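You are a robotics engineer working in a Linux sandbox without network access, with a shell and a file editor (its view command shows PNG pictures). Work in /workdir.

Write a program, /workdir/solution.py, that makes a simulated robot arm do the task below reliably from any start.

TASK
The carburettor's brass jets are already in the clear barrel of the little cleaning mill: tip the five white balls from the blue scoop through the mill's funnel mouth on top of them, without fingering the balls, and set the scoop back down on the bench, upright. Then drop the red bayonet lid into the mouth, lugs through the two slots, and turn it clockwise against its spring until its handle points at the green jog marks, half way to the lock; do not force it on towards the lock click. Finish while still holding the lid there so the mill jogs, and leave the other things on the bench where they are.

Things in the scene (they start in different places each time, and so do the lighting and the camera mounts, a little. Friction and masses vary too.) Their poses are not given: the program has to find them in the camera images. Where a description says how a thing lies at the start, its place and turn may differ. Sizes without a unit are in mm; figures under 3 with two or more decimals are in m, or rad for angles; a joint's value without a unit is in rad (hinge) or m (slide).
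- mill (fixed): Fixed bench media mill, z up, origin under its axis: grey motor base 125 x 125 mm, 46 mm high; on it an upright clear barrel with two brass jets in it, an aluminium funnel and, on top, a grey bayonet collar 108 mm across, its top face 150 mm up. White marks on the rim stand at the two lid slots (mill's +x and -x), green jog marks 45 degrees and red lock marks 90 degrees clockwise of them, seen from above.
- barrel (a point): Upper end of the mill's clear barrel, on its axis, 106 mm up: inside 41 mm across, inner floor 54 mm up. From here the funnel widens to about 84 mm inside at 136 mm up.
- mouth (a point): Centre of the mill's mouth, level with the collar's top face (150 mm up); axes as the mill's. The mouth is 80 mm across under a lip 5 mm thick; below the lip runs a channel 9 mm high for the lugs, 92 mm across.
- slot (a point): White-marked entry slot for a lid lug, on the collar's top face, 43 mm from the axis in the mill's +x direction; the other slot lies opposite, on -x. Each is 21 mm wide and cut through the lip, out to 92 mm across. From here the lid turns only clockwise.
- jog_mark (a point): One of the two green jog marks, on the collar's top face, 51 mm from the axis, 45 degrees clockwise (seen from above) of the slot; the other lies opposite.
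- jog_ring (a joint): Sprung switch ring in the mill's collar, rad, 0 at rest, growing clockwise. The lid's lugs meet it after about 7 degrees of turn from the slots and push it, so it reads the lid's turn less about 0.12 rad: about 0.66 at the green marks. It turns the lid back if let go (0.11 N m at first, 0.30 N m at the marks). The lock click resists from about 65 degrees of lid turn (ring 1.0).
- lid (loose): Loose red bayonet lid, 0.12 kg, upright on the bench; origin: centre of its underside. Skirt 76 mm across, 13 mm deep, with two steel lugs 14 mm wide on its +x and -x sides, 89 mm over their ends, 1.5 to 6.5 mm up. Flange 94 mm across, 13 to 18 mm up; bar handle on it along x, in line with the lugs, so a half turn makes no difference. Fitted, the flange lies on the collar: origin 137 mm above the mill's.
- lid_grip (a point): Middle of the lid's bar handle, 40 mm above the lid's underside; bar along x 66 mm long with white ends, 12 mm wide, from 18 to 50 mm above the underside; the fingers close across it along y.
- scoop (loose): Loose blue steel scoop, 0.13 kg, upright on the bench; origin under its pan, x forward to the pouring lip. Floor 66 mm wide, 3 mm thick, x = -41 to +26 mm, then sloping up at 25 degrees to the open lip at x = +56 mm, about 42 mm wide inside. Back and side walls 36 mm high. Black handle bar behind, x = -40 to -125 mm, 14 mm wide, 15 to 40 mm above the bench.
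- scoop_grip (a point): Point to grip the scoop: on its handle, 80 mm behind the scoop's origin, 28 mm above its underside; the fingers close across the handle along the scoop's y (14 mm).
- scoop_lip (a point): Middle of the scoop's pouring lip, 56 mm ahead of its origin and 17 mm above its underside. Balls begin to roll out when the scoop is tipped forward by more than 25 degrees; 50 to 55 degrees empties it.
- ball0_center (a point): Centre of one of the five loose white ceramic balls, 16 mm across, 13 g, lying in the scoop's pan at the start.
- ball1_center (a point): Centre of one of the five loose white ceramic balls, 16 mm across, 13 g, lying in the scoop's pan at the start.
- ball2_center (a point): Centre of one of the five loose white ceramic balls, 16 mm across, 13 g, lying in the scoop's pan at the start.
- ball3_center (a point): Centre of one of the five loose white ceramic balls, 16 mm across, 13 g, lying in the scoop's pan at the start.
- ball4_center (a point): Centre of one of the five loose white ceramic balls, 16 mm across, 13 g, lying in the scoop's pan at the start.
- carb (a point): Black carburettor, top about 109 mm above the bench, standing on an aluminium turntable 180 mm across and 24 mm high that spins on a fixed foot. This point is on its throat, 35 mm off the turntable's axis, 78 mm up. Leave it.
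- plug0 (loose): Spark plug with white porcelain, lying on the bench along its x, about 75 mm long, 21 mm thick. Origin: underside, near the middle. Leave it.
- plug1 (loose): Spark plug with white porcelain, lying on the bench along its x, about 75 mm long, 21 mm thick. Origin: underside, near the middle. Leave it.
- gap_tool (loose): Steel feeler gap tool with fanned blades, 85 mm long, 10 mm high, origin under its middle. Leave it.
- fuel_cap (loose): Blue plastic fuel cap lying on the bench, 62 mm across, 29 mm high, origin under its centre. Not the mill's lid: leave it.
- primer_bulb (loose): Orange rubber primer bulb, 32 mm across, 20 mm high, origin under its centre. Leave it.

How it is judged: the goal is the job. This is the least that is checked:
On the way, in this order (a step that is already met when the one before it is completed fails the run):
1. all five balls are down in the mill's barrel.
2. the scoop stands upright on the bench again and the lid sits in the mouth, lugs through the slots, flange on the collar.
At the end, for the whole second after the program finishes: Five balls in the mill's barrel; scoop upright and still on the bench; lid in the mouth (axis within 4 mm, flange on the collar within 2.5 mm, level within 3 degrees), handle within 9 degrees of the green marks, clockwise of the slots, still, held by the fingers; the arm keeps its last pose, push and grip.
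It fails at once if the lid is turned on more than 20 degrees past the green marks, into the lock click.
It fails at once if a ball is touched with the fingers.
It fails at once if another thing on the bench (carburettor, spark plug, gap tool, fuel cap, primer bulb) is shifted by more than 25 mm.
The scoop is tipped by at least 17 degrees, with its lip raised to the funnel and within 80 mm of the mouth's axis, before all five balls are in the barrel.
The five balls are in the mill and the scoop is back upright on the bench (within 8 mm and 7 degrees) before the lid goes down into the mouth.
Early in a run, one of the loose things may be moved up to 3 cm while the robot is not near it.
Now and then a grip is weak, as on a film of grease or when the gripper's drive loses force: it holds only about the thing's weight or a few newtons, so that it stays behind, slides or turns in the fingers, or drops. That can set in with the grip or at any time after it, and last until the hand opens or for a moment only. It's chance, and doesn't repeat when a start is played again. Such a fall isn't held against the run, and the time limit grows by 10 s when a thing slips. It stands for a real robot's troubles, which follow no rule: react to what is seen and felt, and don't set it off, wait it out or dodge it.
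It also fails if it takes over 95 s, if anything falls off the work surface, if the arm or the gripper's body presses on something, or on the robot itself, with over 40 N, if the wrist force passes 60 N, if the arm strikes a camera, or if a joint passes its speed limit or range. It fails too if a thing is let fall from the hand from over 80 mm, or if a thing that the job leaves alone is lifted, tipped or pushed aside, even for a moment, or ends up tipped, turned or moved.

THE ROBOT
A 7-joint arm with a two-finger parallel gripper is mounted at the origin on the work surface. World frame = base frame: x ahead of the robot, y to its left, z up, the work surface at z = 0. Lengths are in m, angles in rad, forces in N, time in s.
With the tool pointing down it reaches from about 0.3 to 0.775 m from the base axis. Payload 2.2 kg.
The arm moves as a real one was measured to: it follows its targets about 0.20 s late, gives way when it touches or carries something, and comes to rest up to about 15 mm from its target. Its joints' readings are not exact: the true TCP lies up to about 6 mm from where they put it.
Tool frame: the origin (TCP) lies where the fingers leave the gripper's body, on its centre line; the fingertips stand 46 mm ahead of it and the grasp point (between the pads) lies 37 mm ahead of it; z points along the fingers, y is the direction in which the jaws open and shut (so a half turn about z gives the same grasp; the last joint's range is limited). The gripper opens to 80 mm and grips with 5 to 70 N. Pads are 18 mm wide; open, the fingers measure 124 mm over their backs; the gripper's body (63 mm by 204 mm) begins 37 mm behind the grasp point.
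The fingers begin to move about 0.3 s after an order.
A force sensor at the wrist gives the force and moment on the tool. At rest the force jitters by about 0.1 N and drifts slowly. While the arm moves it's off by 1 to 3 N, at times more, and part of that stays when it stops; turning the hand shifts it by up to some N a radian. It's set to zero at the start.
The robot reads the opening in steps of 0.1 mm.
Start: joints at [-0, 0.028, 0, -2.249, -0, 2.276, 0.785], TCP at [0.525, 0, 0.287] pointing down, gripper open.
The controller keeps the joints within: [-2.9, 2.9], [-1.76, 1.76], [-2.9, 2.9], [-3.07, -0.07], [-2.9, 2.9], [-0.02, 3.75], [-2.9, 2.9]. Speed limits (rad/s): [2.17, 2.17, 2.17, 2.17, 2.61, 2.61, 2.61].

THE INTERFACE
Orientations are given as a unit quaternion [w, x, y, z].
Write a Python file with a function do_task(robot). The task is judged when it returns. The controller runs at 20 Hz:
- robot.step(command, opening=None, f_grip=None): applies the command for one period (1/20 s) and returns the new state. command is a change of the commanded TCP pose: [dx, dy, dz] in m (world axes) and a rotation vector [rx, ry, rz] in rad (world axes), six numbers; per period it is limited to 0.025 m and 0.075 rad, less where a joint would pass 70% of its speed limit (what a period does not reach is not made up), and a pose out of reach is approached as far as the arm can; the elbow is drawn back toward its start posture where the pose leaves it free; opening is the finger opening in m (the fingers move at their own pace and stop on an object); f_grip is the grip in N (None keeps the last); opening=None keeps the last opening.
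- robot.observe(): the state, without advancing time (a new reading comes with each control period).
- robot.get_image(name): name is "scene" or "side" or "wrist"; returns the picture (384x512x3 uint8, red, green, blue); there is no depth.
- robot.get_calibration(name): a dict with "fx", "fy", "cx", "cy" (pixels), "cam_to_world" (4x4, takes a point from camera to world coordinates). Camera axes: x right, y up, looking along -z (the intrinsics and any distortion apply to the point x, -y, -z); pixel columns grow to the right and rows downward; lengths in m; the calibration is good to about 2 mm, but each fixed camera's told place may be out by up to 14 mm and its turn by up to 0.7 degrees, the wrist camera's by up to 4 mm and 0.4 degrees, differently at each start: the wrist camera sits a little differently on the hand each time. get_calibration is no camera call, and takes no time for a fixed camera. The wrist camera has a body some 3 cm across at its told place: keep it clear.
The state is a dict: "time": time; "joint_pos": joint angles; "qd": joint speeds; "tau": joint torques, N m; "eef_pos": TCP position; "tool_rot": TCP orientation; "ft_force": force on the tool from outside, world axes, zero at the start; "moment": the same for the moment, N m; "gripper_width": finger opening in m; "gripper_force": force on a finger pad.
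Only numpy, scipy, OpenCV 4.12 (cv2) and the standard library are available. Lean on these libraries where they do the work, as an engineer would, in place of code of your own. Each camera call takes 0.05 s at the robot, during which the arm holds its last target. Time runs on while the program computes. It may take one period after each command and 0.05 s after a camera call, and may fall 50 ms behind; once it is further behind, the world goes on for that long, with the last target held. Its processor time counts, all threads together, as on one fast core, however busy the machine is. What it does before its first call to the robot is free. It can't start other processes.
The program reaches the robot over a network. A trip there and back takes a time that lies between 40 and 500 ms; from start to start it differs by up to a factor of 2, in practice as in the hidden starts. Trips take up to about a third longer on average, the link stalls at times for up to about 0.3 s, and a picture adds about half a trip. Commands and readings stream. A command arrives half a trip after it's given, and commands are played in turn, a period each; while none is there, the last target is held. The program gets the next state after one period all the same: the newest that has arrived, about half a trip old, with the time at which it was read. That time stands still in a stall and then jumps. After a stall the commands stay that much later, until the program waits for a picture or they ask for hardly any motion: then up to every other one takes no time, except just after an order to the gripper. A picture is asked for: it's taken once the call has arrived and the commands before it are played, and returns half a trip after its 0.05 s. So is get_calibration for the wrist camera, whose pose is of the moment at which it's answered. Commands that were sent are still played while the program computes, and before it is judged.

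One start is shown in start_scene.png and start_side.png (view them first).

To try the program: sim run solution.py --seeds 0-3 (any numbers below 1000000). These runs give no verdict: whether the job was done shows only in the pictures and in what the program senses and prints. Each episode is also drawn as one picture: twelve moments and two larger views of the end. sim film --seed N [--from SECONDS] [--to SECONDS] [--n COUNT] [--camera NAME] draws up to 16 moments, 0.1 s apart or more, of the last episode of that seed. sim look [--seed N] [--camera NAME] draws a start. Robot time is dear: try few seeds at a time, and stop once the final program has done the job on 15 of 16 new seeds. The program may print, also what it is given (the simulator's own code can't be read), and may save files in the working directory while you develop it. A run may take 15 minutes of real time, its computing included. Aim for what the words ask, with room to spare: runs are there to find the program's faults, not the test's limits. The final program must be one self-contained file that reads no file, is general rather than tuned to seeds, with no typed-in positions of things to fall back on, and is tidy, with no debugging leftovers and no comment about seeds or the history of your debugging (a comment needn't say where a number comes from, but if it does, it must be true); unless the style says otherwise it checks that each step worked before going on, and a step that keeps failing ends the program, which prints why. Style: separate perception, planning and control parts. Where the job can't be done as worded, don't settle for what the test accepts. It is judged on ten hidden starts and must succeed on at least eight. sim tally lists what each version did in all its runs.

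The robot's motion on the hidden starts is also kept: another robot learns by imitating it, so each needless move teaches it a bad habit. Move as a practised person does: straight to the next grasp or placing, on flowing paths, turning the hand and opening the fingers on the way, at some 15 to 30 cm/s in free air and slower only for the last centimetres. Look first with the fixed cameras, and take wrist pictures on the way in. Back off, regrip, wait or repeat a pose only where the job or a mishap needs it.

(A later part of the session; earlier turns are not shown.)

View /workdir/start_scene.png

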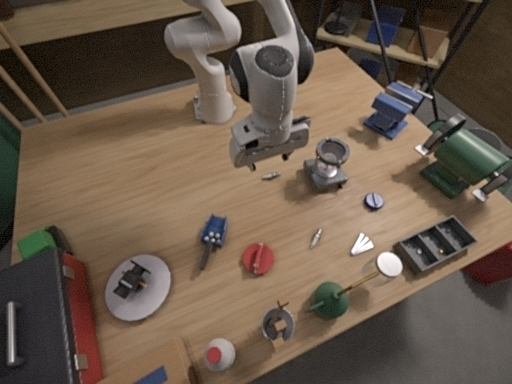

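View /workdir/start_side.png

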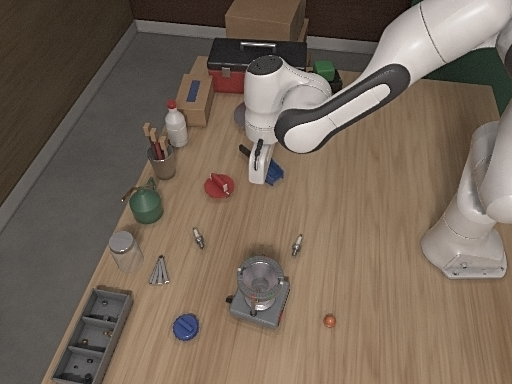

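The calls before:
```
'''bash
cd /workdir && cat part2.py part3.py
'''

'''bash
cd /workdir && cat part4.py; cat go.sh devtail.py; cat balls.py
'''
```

```text
# ---------------------------------------------------------------------------------------
# Planning
# ---------------------------------------------------------------------------------------

PERIOD = 0.05
FAST, MEDIUM, SLOW = 0.28, 0.16, 0.05
TURN_RATE, JOG_RATE = 1.0, 0.75
OPENING = 38 * MM
GRIP_FORCE = 65.0
LOOK_HEIGHT = 110 * MM

START_POSTURE = np.array([0, 0.028, 0, -2.249, 0, 2.276, 0.785])
# The sixth joint stops short of its limit, as the wrist is singular when it is straight.
JOINT_RANGE = np.array([[-2.9, -1.76, -2.9, -3.07, -2.9, -0.02, -2.9],
                        [2.9, 1.76, 2.9, -0.07, 2.9, 3.3, 2.9]])
METRES_PER_UNIT = np.array([1, 1, 1, 0.15, 0.15, 0.15])

GRASP_POINT = np.array([0, 0, 37]) * MM
SCOOP_GRIP = np.array([-66, 0, 32]) * MM
SCOOP_LIP = np.array([56, 0, 17]) * MM
LID_GRIP = np.array([0, 0, 37]) * MM
MOUTH_HEIGHT = 150 * MM
SEAT_HEIGHT = 137 * MM
PRESS = 5 * MM
CARBURETTOR = 65 * MM, 112 * MM
JOG_ANGLE = -45 * DEG
HAND_POINTS = join(box((-32, 0, 32), (-102, -50, 0, 50, 102), (0, -35, -70)),
                   box((52, 82), (-8, 22), (-31, -62)), ring(48, [-100, -150], 8))
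FINGERTIPS = box((0,), (-30, 30), (46,))
SCOOP_POINTS = join(box((-125,), (0,), (15,)), box((-41, 26, 56), (-33, 33), (0,)))


def glide(start, legs, frame=np.eye(4), blend=0.5):
    """Hand poses, one a period, that carry a frame fixed in the hand through straight legs,
    each (pose of the frame, speed, turn rate), with corners and speed changes rounded off."""
    poses, times = [start @ frame], [0.0]
    for T, speed, rate in legs:
        d = difference(T, poses[-1])
        times.append(times[-1] + max(norm(d[:3]) / speed, norm(d[3:]) / rate, 1e-3))
        poses.append(T)
    poses = np.array(poses)
    window = np.hanning(round(blend / PERIOD) + 2)[1:-1]
    ticks = np.arange(2 - len(window), np.ceil(times[-1] / PERIOD) + len(window))
    t = np.clip(ticks * PERIOD, 0, times[-1])
    quats = Slerp(times, Rotation.from_matrix(poses[:, :3, :3]))(t).as_quat()
    quats[1:] *= np.cumprod(np.sign(np.sum(quats[1:] * quats[:-1], axis=1)))[:, None]
    columns = [np.interp(t, times, poses[:, i, 3]) for i in range(3)] + list(quats.T)
    smooth = np.array([np.convolve(c, window / window.sum(), "valid") for c in columns]).T
    path = np.tile(np.eye(4), (len(smooth), 1, 1))
    path[:, :3, 3] = smooth[:, :3]
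    path[:, :3, :3] = Rotation.from_quat(smooth[:, 3:]).as_matrix()
    return path @ inv(frame)


def leg(T, speed, rate=TURN_RATE):
    return T, speed, rate


def hand_on(point, lean=0.0, flipped=False):
    """The hand's pose in a thing's frame when it grips across the thing's y at the point,
    leaning back by the given angle."""
    down = upright((0, 0, 0), np.pi * flipped) @ pose(rotvec=(np.pi, 0, 0))
    return pose(point) @ pitched(-lean) @ down @ pose(-GRASP_POINT)


def joint_path(joints, hand_poses):
    """Roughly the joint angles at each of a series of poses, the elbow keeping to its posture."""
    path = [joints]
    for T in hand_poses:
        for _ in range(10):
            hand, J, _ = kinematics(joints)
            error, pull = difference(T, hand), 0.3 * (START_POSTURE - joints)
            step = pull + J.T @ np.linalg.solve(J @ J.T + 1e-4 * np.eye(6), error - J @ pull)
            joints = joints + step / max(1, np.abs(step).max() / 0.7)
            if norm(error * METRES_PER_UNIT) < 0.03:
                break
        path.append(joints)
    return np.array(path)


def effort(path):
    """The cost of a joint path: its length, and much more where it comes near a joint's limit."""
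    margins = np.minimum(path[1:] - JOINT_RANGE[0], JOINT_RANGE[1] - path[1:]).min(axis=0)
    return norm(np.diff(path, axis=0), axis=1).sum() + 60 * np.sum(np.maximum(0.45 - margins, 0) ** 2)


def clearance(points, T, radius, height):
    """Least distance from points to an upright cylinder standing at T."""
    offsets = points - T[:3, 3]
    return np.maximum(norm(offsets[:, :2], axis=1) - radius, offsets[:, 2] - height).min()


def scoop_grasp(bench, joints, flipped):
    """Cost, grasp and the joints at it. Leaning the hand back shares the pour's tilt between both
    sides of the vertical; it leans less where things nearby or the joints ask for it."""
    options = []
    for lean in (20 * DEG, 10 * DEG, 0):
        grasp = hand_on(SCOOP_GRIP, lean, flipped)
        hand = bench.scoop @ grasp
        points = apply(hand, HAND_POINTS)
        room = min(clearance(points, bench.mill, 62 * MM, MOUTH_HEIGHT) - 15 * MM,
                   clearance(points, bench.turntable, *CARBURETTOR) - 20 * MM,
                   clearance(points, bench.lid, 45 * MM, 50 * MM) - 3 * MM)
        path = joint_path(joints, [raised(hand, LOOK_HEIGHT), hand])
        options.append((effort(path) - 4 * lean + 500 * max(-room, 0), grasp, path[-1]))
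    return min(options, key=lambda option: option[0])


def plan_pour(bench, joints):
    """Which way round to take the scoop, and in which direction to pour, for the least effort and
    travel. The way round that has the camera looking into the pan is preferred."""
    scoop, mill, options = bench.scoop, bench.mill, []
    for flipped in (False, True):
        cost, grasp, start = scoop_grasp(bench, joints, flipped)
        for heading in yaw_of(scoop) + np.arange(-100, 101, 25) * DEG:
            ready = ready_to_pour(mill, heading)
            change = difference(ready, scoop)
            poses = [displaced(scoop, change * (0.33, 0.33, 0.7, 0, 0, 0.33)),
                     displaced(scoop, change * (0.67, 0.67, 1.0, 0, 0, 0.67)),
                     ready, pour_legs(mill, heading)[-1][0]]
            travel = norm(difference(ready @ grasp, scoop @ grasp)[:2])
            pouring = effort(joint_path(start, [T @ grasp for T in poses]))
            options.append((cost + 0.8 * flipped + pouring + 5 * travel, flipped, heading))
    return min(options)[1:]


def lid_grasp(lid, joints, mill):
    """Of the two ways round, the one that takes the least effort up to the green marks."""
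    def cost(grasp):
        path = joint_path(joints, [lid @ grasp])
        return effort(path) + min(effort(jog_path(path[-1], seat, grasp)) for seat in seats(mill))

    return min((hand_on(LID_GRIP, 0, flipped) for flipped in (False, True)), key=cost)


def seats(mill):
    """The two poses in which the slots take the lid."""
    return [mill @ upright(SEAT_HEIGHT * UP, turn) for turn in (0, np.pi)]


def jog_path(joints, seat, grasp):
    return joint_path(joints, [seat @ grasp, seat @ upright((0, 0, 0), JOG_ANGLE) @ grasp])


def seat_for(mill, joints, grasp):
    return min(seats(mill), key=lambda seat: effort(jog_path(joints, seat, grasp)))


def scoop_at_mouth(mill, heading, tip_deg, lip_above_mm):
    """The scoop's pose with its lip over the near half of the mouth."""
    lip = upright(mill[:3, 3], heading) @ pose((-15 * MM, 0, MOUTH_HEIGHT + lip_above_mm * MM))
    return lip @ pitched(tip_deg * DEG) @ pose(-SCOOP_LIP)


def ready_to_pour(mill, heading):
    return scoop_at_mouth(mill, heading, 0, 52)


def pour_legs(mill, heading):
    """Tipping about the lip, which sinks towards the mouth as the pan's floor swings clear."""
    return [leg(scoop_at_mouth(mill, heading, tip, above), MEDIUM, rate * DEG)
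            for tip, above, rate in ((10, 30, 32), (22, 18, 30), (36, 15, 26), (57, 15, 38))]


def clear_of_mill(low, high, mill, points):
    """The pose on the way from low to high by which a load, given by its outermost points, must
    have gained its full height to pass over the mill."""
    change = difference(high, low)
    via = low
    for share in np.linspace(0, 0.8, 17):
        T = displaced(low, change * share)
        if norm(apply(T, points)[:, :2] - mill[:2, 3], axis=1).min() < 90 * MM:
            break
        via = T
    return raised(via, high[2, 3] - via[2, 3])


def scoop_route(bench, over_mill, grasp):
    """Two via poses between the scoop's place on the bench and its place over the mill."""
    swing = apply(bench.scoop, ring(130, [0], 24))
    crowded = clearance(swing, bench.turntable, *CARBURETTOR) < 20 * MM
    above = raised(bench.scoop, CARBURETTOR[1] + 10 * MM if crowded else 65 * MM)
    return above, clear_of_mill(above, over_mill, bench.mill,
                                join(SCOOP_POINTS, apply(grasp, HAND_POINTS[:45:3])))


def approach_legs(start, hand):
    """Down to a grasp. A large turn is made first, as the hand is wide."""
    legs = [leg(raised(hand, 42 * MM), MEDIUM), leg(raised(hand, 14 * MM), 2 * SLOW),
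            leg(hand, SLOW)]
    if norm(difference(hand, start)[3:]) > 20 * DEG:
        legs.insert(0, leg(raised(hand, LOOK_HEIGHT), MEDIUM))
    return legs


def legs_over_mill(start, goal, mill):
    """The empty hand's way: straight, unless its fingers would pass the mill too low."""
    change = difference(goal, start)
    shares = [share for share in np.linspace(0, 1, 21) if clearance(
        apply(displaced(start, change * share), join(HAND_POINTS, FINGERTIPS)),
        mill, 54 * MM, MOUTH_HEIGHT) < 10 * MM]
    if not shares:
        return [leg(goal, FAST)]
    vias = [displaced(start, change * share) for share in (shares[0] * 0.8, shares[-1])]
    return [*(leg(raised(T, max(MOUTH_HEIGHT + 75 * MM - T[2, 3], 0)), FAST) for T in vias),
            leg(goal, FAST)]


def viewpoint(seat, grasp, side):
    """The lid's pose short of the mouth, where the camera sees past it into the barrel."""
    hand = seat @ grasp
    return pose(MM * (-46 * hand[:3, 0] + 36 * side * hand[:3, 1] + 45 * UP)) @ seat


def lid_route(lid, seat, mill, grasp):
    """Up and over to the viewpoint on the side from which the lid comes."""
    side = 1 if (lid[:3, 3] - seat[:3, 3]) @ (seat @ grasp)[:3, 1] > 0 else -1
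    above, look = raised(lid, 45 * MM), viewpoint(seat, grasp, side)
    via = clear_of_mill(above, look, mill, ring(47, [0], 12))
    return [leg(above, MEDIUM), leg(via, FAST), leg(look, 0.2)]


def insertion_legs(lid, seat):
    """Over the mouth, slowly down to the rim, and on until the flange is pressed on the collar."""
    over = min(lid[2, 3] - seat[2, 3], 36 * MM)
    return [leg(raised(seat, over), 0.12), leg(raised(seat, 24 * MM), SLOW),
            leg(raised(seat, 11 * MM), 0.03), leg(raised(seat, -PRESS), SLOW)]


def is_seated(lid, mill):
    offset = lid[:3, 3] - mill[:3, 3]
    return norm(offset[:2]) < 6 * MM and offset[2] < SEAT_HEIGHT + 3.5 * MM


# ---------------------------------------------------------------------------------------
# Control
# ---------------------------------------------------------------------------------------

# The arm as a spring, a damper and a mass, each with a part in the joints and a part at the TCP.
# Damping and friction are a little under their measured values, as too much lead overshoots.
STIFFNESS = np.diag([40.0, 30, 50, 25, 35, 25, 10]), np.diag([400.0] * 3 + [18.0] * 3)
DAMPING = np.diag([4.3, 5.8, 7.0, 5.2, 3.7, 2.1, 1.5]), np.diag([33.0] * 3 + [2.0] * 3)
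INERTIA = np.diag([1.1, 0.9, 0.5, 0.2, 0.01, 0.01, 0.01]), np.diag([4.0] * 3 + [0.0] * 3)
JOINT_FRICTION = np.array([0.48, 0.96, 0.54, 0.8, 0.87, 0.61, 0.4])
FRICTION_TRAVEL = 0.002
SAG_FORCE = 1.4
JOINT_SPEEDS = 0.6 * np.array([2.17] * 4 + [2.61] * 3)
RESPONSE_TIME = 0.13
DEAD_TIME = 0.08
TRIM_LIMIT = spread((12, 12, 12), (2, 2, 4))

# Which axes are corrected; a hand that rests on something must not fight it.
FREE = np.ones(6)
TOUCHING = np.zeros(6)
TWISTING = np.array([0, 0, 0, 0, 0, 1.0])


class Arm:
    """Makes the true hand pose follow a goal with the same short lag in every direction: the
    arm's friction, damping and inertia are fed forward, and the rest is corrected by feedback."""

    def __init__(self, robot):
        self.robot = robot
        self.trip = 0.1
        self.read(robot.observe())
        self.commanded = self.told_pose()
        self.goal = self.expected = self.hand
        self.history = deque([(self.time, self.hand)], maxlen=40)
        self.rates, self.sliding, self.drag = np.zeros((3, 7))
        self.trim, self.miss = np.zeros((2, 6))
        self.demand = 1.0
        self.order = None
        self.load = 0.0

    def read(self, state):
        self.state = state
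        self.time = state["time"]
        self.width = state["gripper_width"]
        self.force = np.array(state["ft_force"])
        self.joints = np.array(state["joint_pos"])
        self.hand, self.jacobian, _ = kinematics(self.joints)
        self.to_joints = np.linalg.pinv(self.jacobian)

    def told_pose(self):
        turn = Rotation.from_quat(np.roll(self.state["tool_rot"], -1))
        return pose(self.state["eef_pos"], turn.as_rotvec())

    def _expected_at(self, time):
        return min(self.history, key=lambda entry: abs(entry[0] - time))[1]

    def _advance(self, dt):
        """Moves the expected pose on towards the goal; returns the joint rates that takes."""
        change = difference(self.goal, self.expected) * (1 - np.exp(-dt / RESPONSE_TIME))
        self.expected = displaced(self.expected, change)
        return self.to_joints @ change / dt

    def _lead(self, axes):
        """How far ahead of the expected pose the command must be for the arm to keep to it."""
        J = self.jacobian
        stiffness, damping, inertia = (joints + J.T @ tcp @ J
                                       for joints, tcp in (STIFFNESS, DAMPING, INERTIA))
        rates = self._advance(PERIOD)
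        moving = np.r_[np.full(6, axes.all()), axes[5]]
        wanted = moving * (rates + 2.0 * self.to_joints @ self.miss)
        self.sliding = np.clip(self.sliding + wanted * PERIOD / FRICTION_TRAVEL, -1, 1)
        weight = J[2] * (SAG_FORCE + self.load)
        self.drag += 0.4 * (JOINT_FRICTION * self.sliding + weight - self.drag)
        torque = self.drag + damping @ rates + inertia @ (rates - self.rates) / PERIOD
        self.rates = rates
        return J @ np.linalg.solve(stiffness, torque)

    def _compare(self, dt, axes):
        """The delay is uncertain, so error along the path counts only when nearly at rest."""
        then = self.time - DEAD_TIME - self.trip
        error = difference(self._expected_at(then), self.hand) * METRES_PER_UNIT
        chord = METRES_PER_UNIT * difference(self._expected_at(then + 0.15),
                                             self._expected_at(then - 0.2))
        error -= chord * (chord @ error) / (chord @ chord + (2 * MM) ** 2)
        error *= axes / METRES_PER_UNIT / (1 + (norm(chord) / (25 * MM)) ** 2)
        self.miss += 0.5 * (error - self.miss)
        self.trim = np.clip(self.trim + 0.5 * dt * error, -TRIM_LIMIT, TRIM_LIMIT)

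    def catch_up(self):
        """After a pause in the commands, in which the arm went on towards the last one."""
        before = self.time
        self.read(self.robot.observe())
        self._advance(max(self.time - before, PERIOD))
        self.rates = np.zeros(7)
        self.history.append((self.time - DEAD_TIME - self.trip, self.expected))

    def step(self, goal, axes=FREE):
        """One period towards the goal."""
        self.goal = goal
        misreading = difference(self.told_pose(), self.hand)
        offset = self._lead(axes) + self.trim + 0.4 * self.miss + misreading
        self.history.append((self.time, self.expected))
        change = difference(displaced(self.expected, offset), self.commanded)
        joint_share = np.abs(self.to_joints @ change) / (JOINT_SPEEDS * PERIOD)
        self.demand = max(1, norm(change[:3]) / 0.024, norm(change[3:]) / 0.072, joint_share.max())
        change /= self.demand
        self.commanded = displaced(self.commanded, change)
        before, order, self.order = self.time, self.order, None
        force = None if order is None else GRIP_FORCE
        self.read(self.robot.step(change, opening=order, f_grip=force))
        self._compare(min(self.time - before, 0.1), axes)
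        if self.load and self.width < 6 * MM:
            self.load = 0.0
            raise Mishap("it slipped out of the fingers")

    def follow(self, path, axes=FREE, max_push=25.0, as_long_as=lambda: True):
        """Goes along a path, more slowly where the speed limits ask for it, and reports whether
        it got to the end. It stops, and yields, if something pushes back too hard."""
        rest = self.force
        for goal in path:
            self.step(goal, axes)
            if self.demand > 2:
                self.step(goal, axes)
            if norm(self.force - rest) > max_push:
                for retreat in glide(self.goal, [leg(self.hand, FAST)], blend=0.1):
                    self.step(retreat, TOUCHING)
                return False
            if not as_long_as():
                return False
        return True

    def run(self, path, axes=FREE):
        if not self.follow(path, axes):
            raise Mishap("the hand ran into something")

    def move(self, *legs, frame=np.eye(4), axes=FREE):
        self.run(glide(self.goal, legs, frame), axes)

    def hold(self, seconds, until=lambda: False, axes=FREE):
        """Keeps the goal until the condition is met, which it reports, or the time is up."""
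        for _ in range(round(seconds / PERIOD)):
            if until():
                return True
            self.step(self.goal, axes)
        return until()

    def settle(self, speed, axes=FREE):
        self.hold(self.trip, axes=axes)
        self.hold(1.0, lambda: norm(self.jacobian @ self.state["qd"] * METRES_PER_UNIT) < speed,
                  axes)

    def gripping(self, thickness):
        """Whether the fingers lie flat on a bar of that thickness and press on it."""
        return (abs(self.width - thickness) < 1.3 * MM
                and self.state["gripper_force"] > 0.5 * GRIP_FORCE)

    def close_on(self, thickness, *legs):
        """Moves in and shuts the fingers, which start late enough to be ordered on the way."""
        path = glide(self.goal, legs)
        self.run(path[:-4])
        self.order = 0.0
        self.run(path[-4:])
        self.hold(0.25)
        if not self.hold(1.0 + self.trip, lambda: self.gripping(thickness), TOUCHING):
            raise Mishap("the fingers did not get a firm grip")

    def release(self):
        self.load = 0.0
        self.order = OPENING
        wider = np.clip(self.width + MM, 15 * MM, OPENING - 3 * MM)
        if not self.hold(2.5, lambda: self.width > wider, TOUCHING):
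            raise Failure("the fingers do not open")


class Cameras:
    """Takes pictures and pairs each with the best known camera pose."""

    def __init__(self, robot, arm):
        self.robot, self.arm = robot, arm
        self.calibration = {n: robot.get_calibration(n) for n in ("scene", "side", "wrist")}
        arm.catch_up()
        self.fixed_pose = {n: self.calibration[n]["cam_to_world"] for n in ("scene", "side")}
        self.mount = inv(arm.told_pose()) @ self.calibration["wrist"]["cam_to_world"]
        self.wood = {}
        self.durations = []

    def _shoot(self, name):
        """A picture and the joint readings at which it was taken, shortly before it arrived."""
        arm, asked = self.arm, self.arm.time
        image = self.robot.get_image(name)
        arm.catch_up()
        self.durations.append(arm.time - asked)
        arm.trip = max(np.median(self.durations) - PERIOD, 0.06) / 1.5
        delay = 0.02 + 0.4 * arm.trip
        return image, arm.joints - delay * np.array(arm.state["qd"])

    def _view(self, name, image, camera):
        view = View(image, self.calibration[name], camera, self.wood.get(name))
        self.wood[name] = view.wood
        return view

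    def fixed(self, name):
        image, readings = self._shoot(name)
        view = self._view(name, image, self.fixed_pose[name])
        view.hide(np.eye(4), arm_parts(readings), 3)
        return view

    def wrist(self):
        """The wrist view and the hand's pose in it."""
        image, readings = self._shoot("wrist")
        hand = kinematics(readings)[0]
        view = self._view("wrist", image, hand @ self.mount)
        view.hide(hand, finger_parts(self.arm.width))
        return view, hand
```

```text
# ---------------------------------------------------------------------------------------
# The task
# ---------------------------------------------------------------------------------------

ATTEMPTS = 4
SCOOP_HANDLE, LID_HANDLE = 14 * MM, 12 * MM
FULL_SCOOP_WEIGHT, SCOOP_WEIGHT, LID_WEIGHT = 1.9, 1.3, 1.2
SPRING_GIVE = -1.6 * DEG


class Job:
    """The steps of the job. A "held" pose is that of the thing in the hand's frame."""

    def __init__(self, robot):
        self.arm = Arm(robot)
        self.cameras = Cameras(robot, self.arm)
        scene, side = self.cameras.fixed("scene"), self.cameras.fixed("side")
        self.bench = survey(scene, side, self.cameras.wrist()[0])
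        self.cameras.fixed_pose = {"scene": scene.camera, "side": side.camera}
        self.carried = self.tipped = self.balls_checked = False

    def say(self, text):
        print(f"{self.arm.time:5.1f} s: {text}")

    def run(self):
        self.keep_trying("emptying the scoop", self.empty_scoop, self.recover_scoop)
        self.say("the scoop is empty and back on the bench")
        self.keep_trying("fitting the lid", self.fit_lid, self.recover_lid)
        self.say("the lid is held at the green marks")

    def keep_trying(self, name, step, recover):
        for attempts_left in reversed(range(ATTEMPTS)):
            try:
                return step()
            except Mishap as mishap:
                if self.arm.load or not attempts_left:
                    raise Failure(f"gave up {name}: {mishap}") from None
                self.say(f"{name}: {mishap}")
                recover(isinstance(mishap, Missing))

    # Steps that scoop and lid share

    def look_from_above(self, shape, expected, grasp):
        """Goes to a point above the grasp, narrowing the fingers, and finds the thing there."""
        arm = self.arm
        arm.order = OPENING
        arm.move(*legs_over_mill(arm.goal, raised(expected @ grasp, LOOK_HEIGHT), self.bench.mill))
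        view, _ = self.cameras.wrist()
        T = find_standing(shape, view, expected)
        if T is None:
            raise Missing(f"the {shape.name} is not standing where it should be")
        return T, view

    def pick_up(self, hand, thickness, weight, legs, held):
        """Grips and carries off along the legs. If the pads lose their force in the first
        centimetres, puts the thing back and grips it again."""
        arm = self.arm
        arm.close_on(thickness, *approach_legs(arm.goal, hand))
        for _ in range(ATTEMPTS):
            arm.load = weight
            path = glide(arm.goal, legs, held)
            low = np.sum(np.maximum.accumulate(path[:, 2, 3]) < hand[2, 3] + 35 * MM)
            if arm.follow(path[:low], as_long_as=lambda: arm.gripping(thickness)):
                return arm.run(path[low:])
            arm.move(leg(hand, 2 * SLOW))
            self.grip_again(hand, thickness)
        raise Failure("the grip stays weak")

    def grip_again(self, hand, thickness):
        self.say("the grip is weak; gripping again")
        self.arm.release()
        self.arm.close_on(thickness, leg(hand, SLOW))

    def find_again(self, shape, place, reach, missing):
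        """Lets go after a mishap and tells where to look next: at the same place if the hand is
        within reach of it, otherwise wherever the fixed cameras now see the thing."""
        arm = self.arm
        arm.release()
        height = place[2, 3] + 70 * MM + LOOK_HEIGHT * (2 if missing else 1)
        if arm.goal[2, 3] < height - 30 * MM:
            arm.move(leg(raised(arm.goal, height - arm.goal[2, 3]), FAST))
        if not missing and norm(arm.hand[:2, 3] - place[:2, 3]) < reach:
            return place
        T, score = search_bench(shape, [self.cameras.fixed("scene"), self.cameras.fixed("side")])
        if score < MIN_BENCH_SCORE:
            raise Failure(f"the {shape.name} is lost, or no longer stands upright on the bench")
        return T

    # The scoop

    def empty_scoop(self):
        arm, bench = self.arm, self.bench
        flipped, heading = plan_pour(bench, arm.joints)
        grasp = scoop_grasp(bench, arm.joints, flipped)[1]
        bench.scoop, view = self.look_from_above(SCOOP, bench.scoop, grasp)
        if not self.carried or balls_in_pan(view, bench.scoop):
            grasp = scoop_grasp(bench, arm.joints, flipped)[1]
            self.lift_scoop(grasp)
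            self.pour(grasp, heading)
            bench.scoop, view = self.look_from_above(SCOOP, bench.scoop, grasp)
            if balls_in_pan(view, bench.scoop):
                raise Mishap("a ball stayed in the scoop")
        elif not self.tipped:
            raise Failure("the balls were spilt, and the fingers may not pick them up")

    def recover_scoop(self, missing):
        self.bench.scoop = self.find_again(SCOOP, self.bench.scoop, 115 * MM, missing)

    def scoop_shift(self, held):
        """How the scoop has moved in the fingers, in its own axes; None if it can't be made out."""
        view, hand = self.cameras.wrist()
        T = find_held(SCOOP, view, hand @ held, SCOOP_GRIP)
        return None if T is None else inv(hand @ held) @ T

    def lift_scoop(self, grasp):
        """Lifts it just clear, where a slip shows before any ball can roll out."""
        scoop, held = self.bench.scoop, inv(grasp)
        self.pick_up(scoop @ grasp, SCOOP_HANDLE, FULL_SCOOP_WEIGHT,
                     [leg(raised(scoop, 20 * MM), 1.5 * SLOW)], held)
        shift = self.scoop_shift(held)
        if shift is None or has_slipped(shift, SCOOP_GRIP) or not self.arm.gripping(SCOOP_HANDLE):
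            self.set_scoop_down(held)
            raise Mishap("the scoop is not held firmly")

    def pour(self, grasp, heading):
        """Carries the scoop to the mill, tips it, and takes it back."""
        arm, mill, held = self.arm, self.bench.mill, inv(grasp)
        ready = ready_to_pour(mill, heading)
        above, via = scoop_route(self.bench, ready, grasp)
        self.carried = True
        arm.move(leg(above, MEDIUM), leg(via, FAST), leg(ready, 0.2), frame=held)
        shift = self.scoop_shift(held)
        if shift is None or not has_slipped(shift, SCOOP_GRIP):
            shift = np.eye(4)
        elif tilt_of(shift) < 30 * DEG:
            self.say("the scoop has shifted in the fingers; pouring with it as it now lies")
        else:
            self.set_scoop_down(held, leg(via, MEDIUM), leg(raised(above, 50 * MM), FAST))
            raise Failure("the scoop swung down in the fingers and spilt the balls")
        self.tipped = True
        arm.move(*pour_legs(mill, heading), frame=held @ shift)
        arm.load = SCOOP_WEIGHT
        arm.hold(0.25)
        untipping = scoop_at_mouth(mill, heading, 30, 38) @ inv(shift)
        self.set_scoop_down(held, leg(untipping, MEDIUM, 0.9), leg(ready @ inv(shift), FAST, 0.9),
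                            leg(via, FAST), leg(above, FAST))

    def set_scoop_down(self, held, *way):
        """Back to where it stood, stopping early if the bench pushes back."""
        arm, scoop = self.arm, self.bench.scoop
        legs = [*way, leg(raised(scoop, 15 * MM), MEDIUM), leg(raised(scoop, -2 * MM), SLOW)]
        path = glide(arm.goal, legs, held)
        low = np.argmax((path @ held)[:, 2, 3] < scoop[2, 3] + 30 * MM)
        arm.run(path[:low])
        arm.follow(path[low:], max_push=12.0)
        arm.release()

    # The lid

    def fit_lid(self):
        arm, bench = self.arm, self.bench
        grasp = lid_grasp(bench.lid, arm.joints, bench.mill)
        expected = bench.lid
        bench.lid, _ = self.look_from_above(LID, expected, grasp)
        if abs(wrap(yaw_of(bench.lid) - yaw_of(expected))) > 20 * DEG:
            grasp = lid_grasp(bench.lid, arm.joints, bench.mill)
        hand, held = bench.lid @ grasp, inv(grasp)
        seat = seat_for(bench.mill, joint_path(arm.joints, [hand])[-1], grasp)
        if is_seated(bench.lid, bench.mill):
            arm.close_on(LID_HANDLE, *approach_legs(arm.goal, hand))
        else:
            route = lid_route(bench.lid, seat, bench.mill, grasp)
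            self.pick_up(hand, LID_HANDLE, LID_WEIGHT, route, held)
            seat, held = self.insert(seat, held)
        self.turn(seat, held)

    def recover_lid(self, missing):
        bench = self.bench
        if not missing and norm(self.arm.hand[:2, 3] - bench.mill[:2, 3]) < 40 * MM:
            bench.lid = raised(bench.mill, SEAT_HEIGHT + 6 * MM)
        bench.lid = self.find_again(LID, bench.lid, 50 * MM, missing)

    def lid_and_mill(self, held):
        """The lid's pose in the hand and the mill's pose, from one picture, so that the error
        of the camera's place on the hand drops out between them. Also returns the view."""
        view, hand = self.cameras.wrist()
        lid = find_held(LID, view, hand @ held, LID_GRIP)
        if lid is None:
            self.arm.hold(0.4)  # Raises a mishap if the fingers are closing on nothing.
            raise Failure("cannot make out the lid in the fingers")
        view.hide(lid, LID.outlines[0].parts, 3)
        mill = find_collar(view, self.bench.mill)
        if mill is None:
            raise Failure("cannot make out the marks on the mill's collar")
        return inv(hand) @ lid, mill, view

    def insert(self, seat, held):
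        """Lowers the lid through the slots; returns its seat and its pose in the hand."""
        arm, bench = self.arm, self.bench

        def centred():
            return norm(difference(arm.hand @ held, seat)[:2]) < 1.3 * MM

        for attempt in range(ATTEMPTS):
            arm.settle(15 * MM)
            held, bench.mill, view = self.lid_and_mill(held)
            if not self.balls_checked and ball_evidence(view, bench.mill) < MIN_BALL_EVIDENCE:
                raise Failure("the balls are not in the barrel")
            self.balls_checked = True
            seat = max(seats(bench.mill), key=lambda T: T[:3, 0] @ seat[:3, 0])
            path = glide(arm.goal, insertion_legs(arm.goal @ held, seat), held)
            rim = np.argmax((path @ held)[:, 2, 3] < seat[2, 3] + 12 * MM)
            arm.run(path[:rim])
            arm.hold(0.5, centred)
            arm.follow(path[rim:], TOUCHING, max_push=14.0)
            if arm.hold(0.6 + arm.trip, lambda: is_seated(arm.hand @ held, bench.mill), TOUCHING):
                arm.load = 0.0
                return seat, held
            self.say("the lid caught on the rim")
            arm.move(leg(raised(seat, 32 * MM), 2 * SLOW),
                     leg(viewpoint(seat, inv(held), (-1) ** attempt), MEDIUM), frame=held)
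        raise Failure("the lid will not go into the mouth")

    def turn(self, seat, held):
        """Turns the seated lid to the green marks, pressing lightly, and checks it is there."""
        arm = self.arm
        pressed, extra = raised(seat, -PRESS), SPRING_GIVE
        firm = arm.gripping(LID_HANDLE)
        for _ in range(ATTEMPTS):
            if not firm:
                self.grip_again(seat @ inv(held), LID_HANDLE)
            target = pressed @ upright((0, 0, 0), JOG_ANGLE + extra)
            arm.move(leg(target, SLOW, JOG_RATE), frame=held, axes=TWISTING)
            arm.settle(8 * MM, TWISTING)
            now_held, mill, _ = self.lid_and_mill(held)
            lid = arm.hand @ now_held
            short = wrap(yaw_of(mill) + JOG_ANGLE - yaw_of(lid), np.pi)
            seated, firm = is_seated(lid, mill), arm.gripping(LID_HANDLE)
            if seated and firm and abs(short) < 4 * DEG:
                return
            if seated and firm:
                extra = np.clip(extra + short, -9 * DEG, 9 * DEG)
                continue
            # The fingers may open only where the spring no longer pushes.
            arm.move(leg(pressed, SLOW, JOG_RATE), frame=held, axes=TWISTING)
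            if not seated:
                raise Mishap("the lid does not sit on the collar")
        raise Failure("the lid will not stay at the green marks")


def do_task(robot):
    try:
        Job(robot).run()
    except (Failure, Mishap) as reason:
        print(f"Stopped: {reason}.")
#!/bin/bash
cat part0.py part1.py part2.py part3.py part4.py > solution.py; cp solution.py S.py
cat solution.py devtail.py $2 > dev.py
sim run dev.py --seeds $1 > last.log; cat last.log >> all.log
python3 - <<'P'
import re,os
t=open('last.log').read()
for m in re.finditer(r'seed (\d+): (?:(?!\nseed ).)*?KEY (\d+)',t,re.S): os.replace(f'data/r{m[2]}.pkl',f'data/run{m[1]}.pkl')
P
grep -v -E "KEY|printed:" last.log

# ---- development logging (not part of the solution) ----
import pickle as _pk, time as _tm, traceback as _tb
np.set_printoptions(precision=1, suppress=True, linewidth=200)
_task = do_task
_L = dict(log=[], shots=[], views=[], said=[])
class _Spy:
    def __init__(s, r): s.r = r
    def observe(s): return _mask(s.r.observe())
    def get_calibration(s, n): return s.r.get_calibration(n)
    def step(s, c, opening=None, f_grip=None):
        opening, f_grip = _fault(s, opening, f_grip)
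        st = _mask(s.r.step(c, opening=opening, f_grip=f_grip)); a = _L['arm']
        _L['log'].append((st, a.goal, a.trim.copy(), difference(a.commanded,a.expected), opening, a.load)); return st
    def get_image(s, n):
        im = s.r.get_image(n); _L['shots'].append((n, im, s.r.observe(), len(_L['log']))); return im
def _fault(s, o, f): return o, f
def _mask(st): return st
_ai = Arm.__init__
def _ai2(s, r): _L['arm'] = s; _ai(s, r)
Arm.__init__ = _ai2
_ci = Cameras.__init__
def _ci2(s, r, a): _L['cams'] = s; _ci(s, r, a)
Cameras.__init__ = _ci2
_fit = fit
def fit(sg, views, *a, **k):
    before = [s.pose.copy() for s in sg]
    _fit(sg, views, *a, **k)
    _L['views'].append((len(_L['shots']) - 1, [(s.shape.name, b, s.pose, s.support, s.count) for s, b in zip(sg, before)], [v.camera for v in views]))
def _wrap(cls, name, fn):
    old = getattr(cls, name)
    def new(s, *a, **k):
        r = old(s, *a, **k); print('       #', '%.1f' % _L['arm'].time, name, fn(s, r, *a)); return r
    setattr(cls, name, new)
_wrap(Arm, 'close_on', lambda s, r, *a: difference(s.hand, s.goal) * 1e3)
_fh = find_held
def find_held(sh, v, e, p):
    T = _fh(sh, v, e, p); d = None if T is None else inv(e) @ T
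    print('       # held', sh.name, None if T is None else np.r_[(apply(d, p) - p) * 1e3, rotvec_of(d) / DEG], [(round(f[1][0][3], 2), f[1][0][4]) for f in _L['views'] if f[0] == len(_L['shots']) - 1]); return T
_fc = find_collar
def find_collar(v, e):
    T = _fc(v, e); f = _L['views'][-1]; print('       # collar', None if T is None else difference(T, e) * [1e3, 1e3, 1e3, 57, 57, 57], round(f[1][0][3], 2), f[1][0][4]); return T
_be = ball_evidence
def ball_evidence(v, m):
    e = _be(v, m); print('       # balls %.2f' % e); return e
_ins = Job.insert
def _ins2(s, seat, held):
    n = len(_L['log']); seat, held = _ins(s, seat, held)
    E = np.array([np.r_[difference(kinematics(g[0]['joint_pos'])[0] @ held, seat) * [1e3, 1e3, 1e3, 57, 57, 57], g[0]['ft_force']] for g in _L['log'][n:]])
    i = np.argmax(E[:, 2] < 13.5); print('       # at rim', E[i, :6], 'push', np.abs(E[i - 1:, 6:] - E[i - 6:i - 1, 6:].mean(0)).max(0)); return seat, held
Job.insert = _ins2
_wrap(Job, 'turn', lambda s, r, seat, held: (difference(s.arm.hand @ held, seat) * [1e3, 1e3, 1e3, 57.3, 57.3, 57.3], s.arm.force))
def do_task(robot):
    try: _task(_Spy(robot))
    except Exception: print(_tb.format_exc())
    c = _L.pop('cams'); _L.pop('arm'); _L.update(cal=c.calibration, mount=c.mount, wood=c.wood, fixed=c.fixed_pose)
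    _L['end'] = {n: robot.get_image(n) for n in ('wrist', 'side')}
    k = int(abs(c.calibration['scene']['cam_to_world'][0][3]) * 1e6); print('KEY', k)
    _pk.dump(_L, open(f'data/r{k}.pkl', 'wb'))
import sys; from tools import *; import S
ims=[]
for k in sys.argv[1:]:
    L=pickle.load(open(f'data/run{k}.pkl','rb'))
    f=[f for f in L['views'] if f[1][0][0]==S.COLLAR.name]
    if not f: continue
    f=f[0]; v=S.View(L['shots'][f[0]][1],L['cal']['wrist'],f[2][0],L['wood']['wrist']); M=f[1][0][2]
    n=S.balls_in_barrel(v,M); c=v.project(S.apply(M,.066*S.UP))
    p=cv2.resize(cv2.getRectSubPix(L['shots'][f[0]][1],(96,96),tuple(c)),(250,250),interpolation=cv2.INTER_CUBIC)[...,::-1].copy()
    cv2.putText(p,f'{k}: {n}',(3,18),0,.6,(0,255,255),2); ims.append(p)
while len(ims)%6: ims.append(ims[0]*0)
cv2.imwrite('m.png',np.vstack([np.hstack(ims[i:i+6]) for i in range(0,len(ims),6)]))
```

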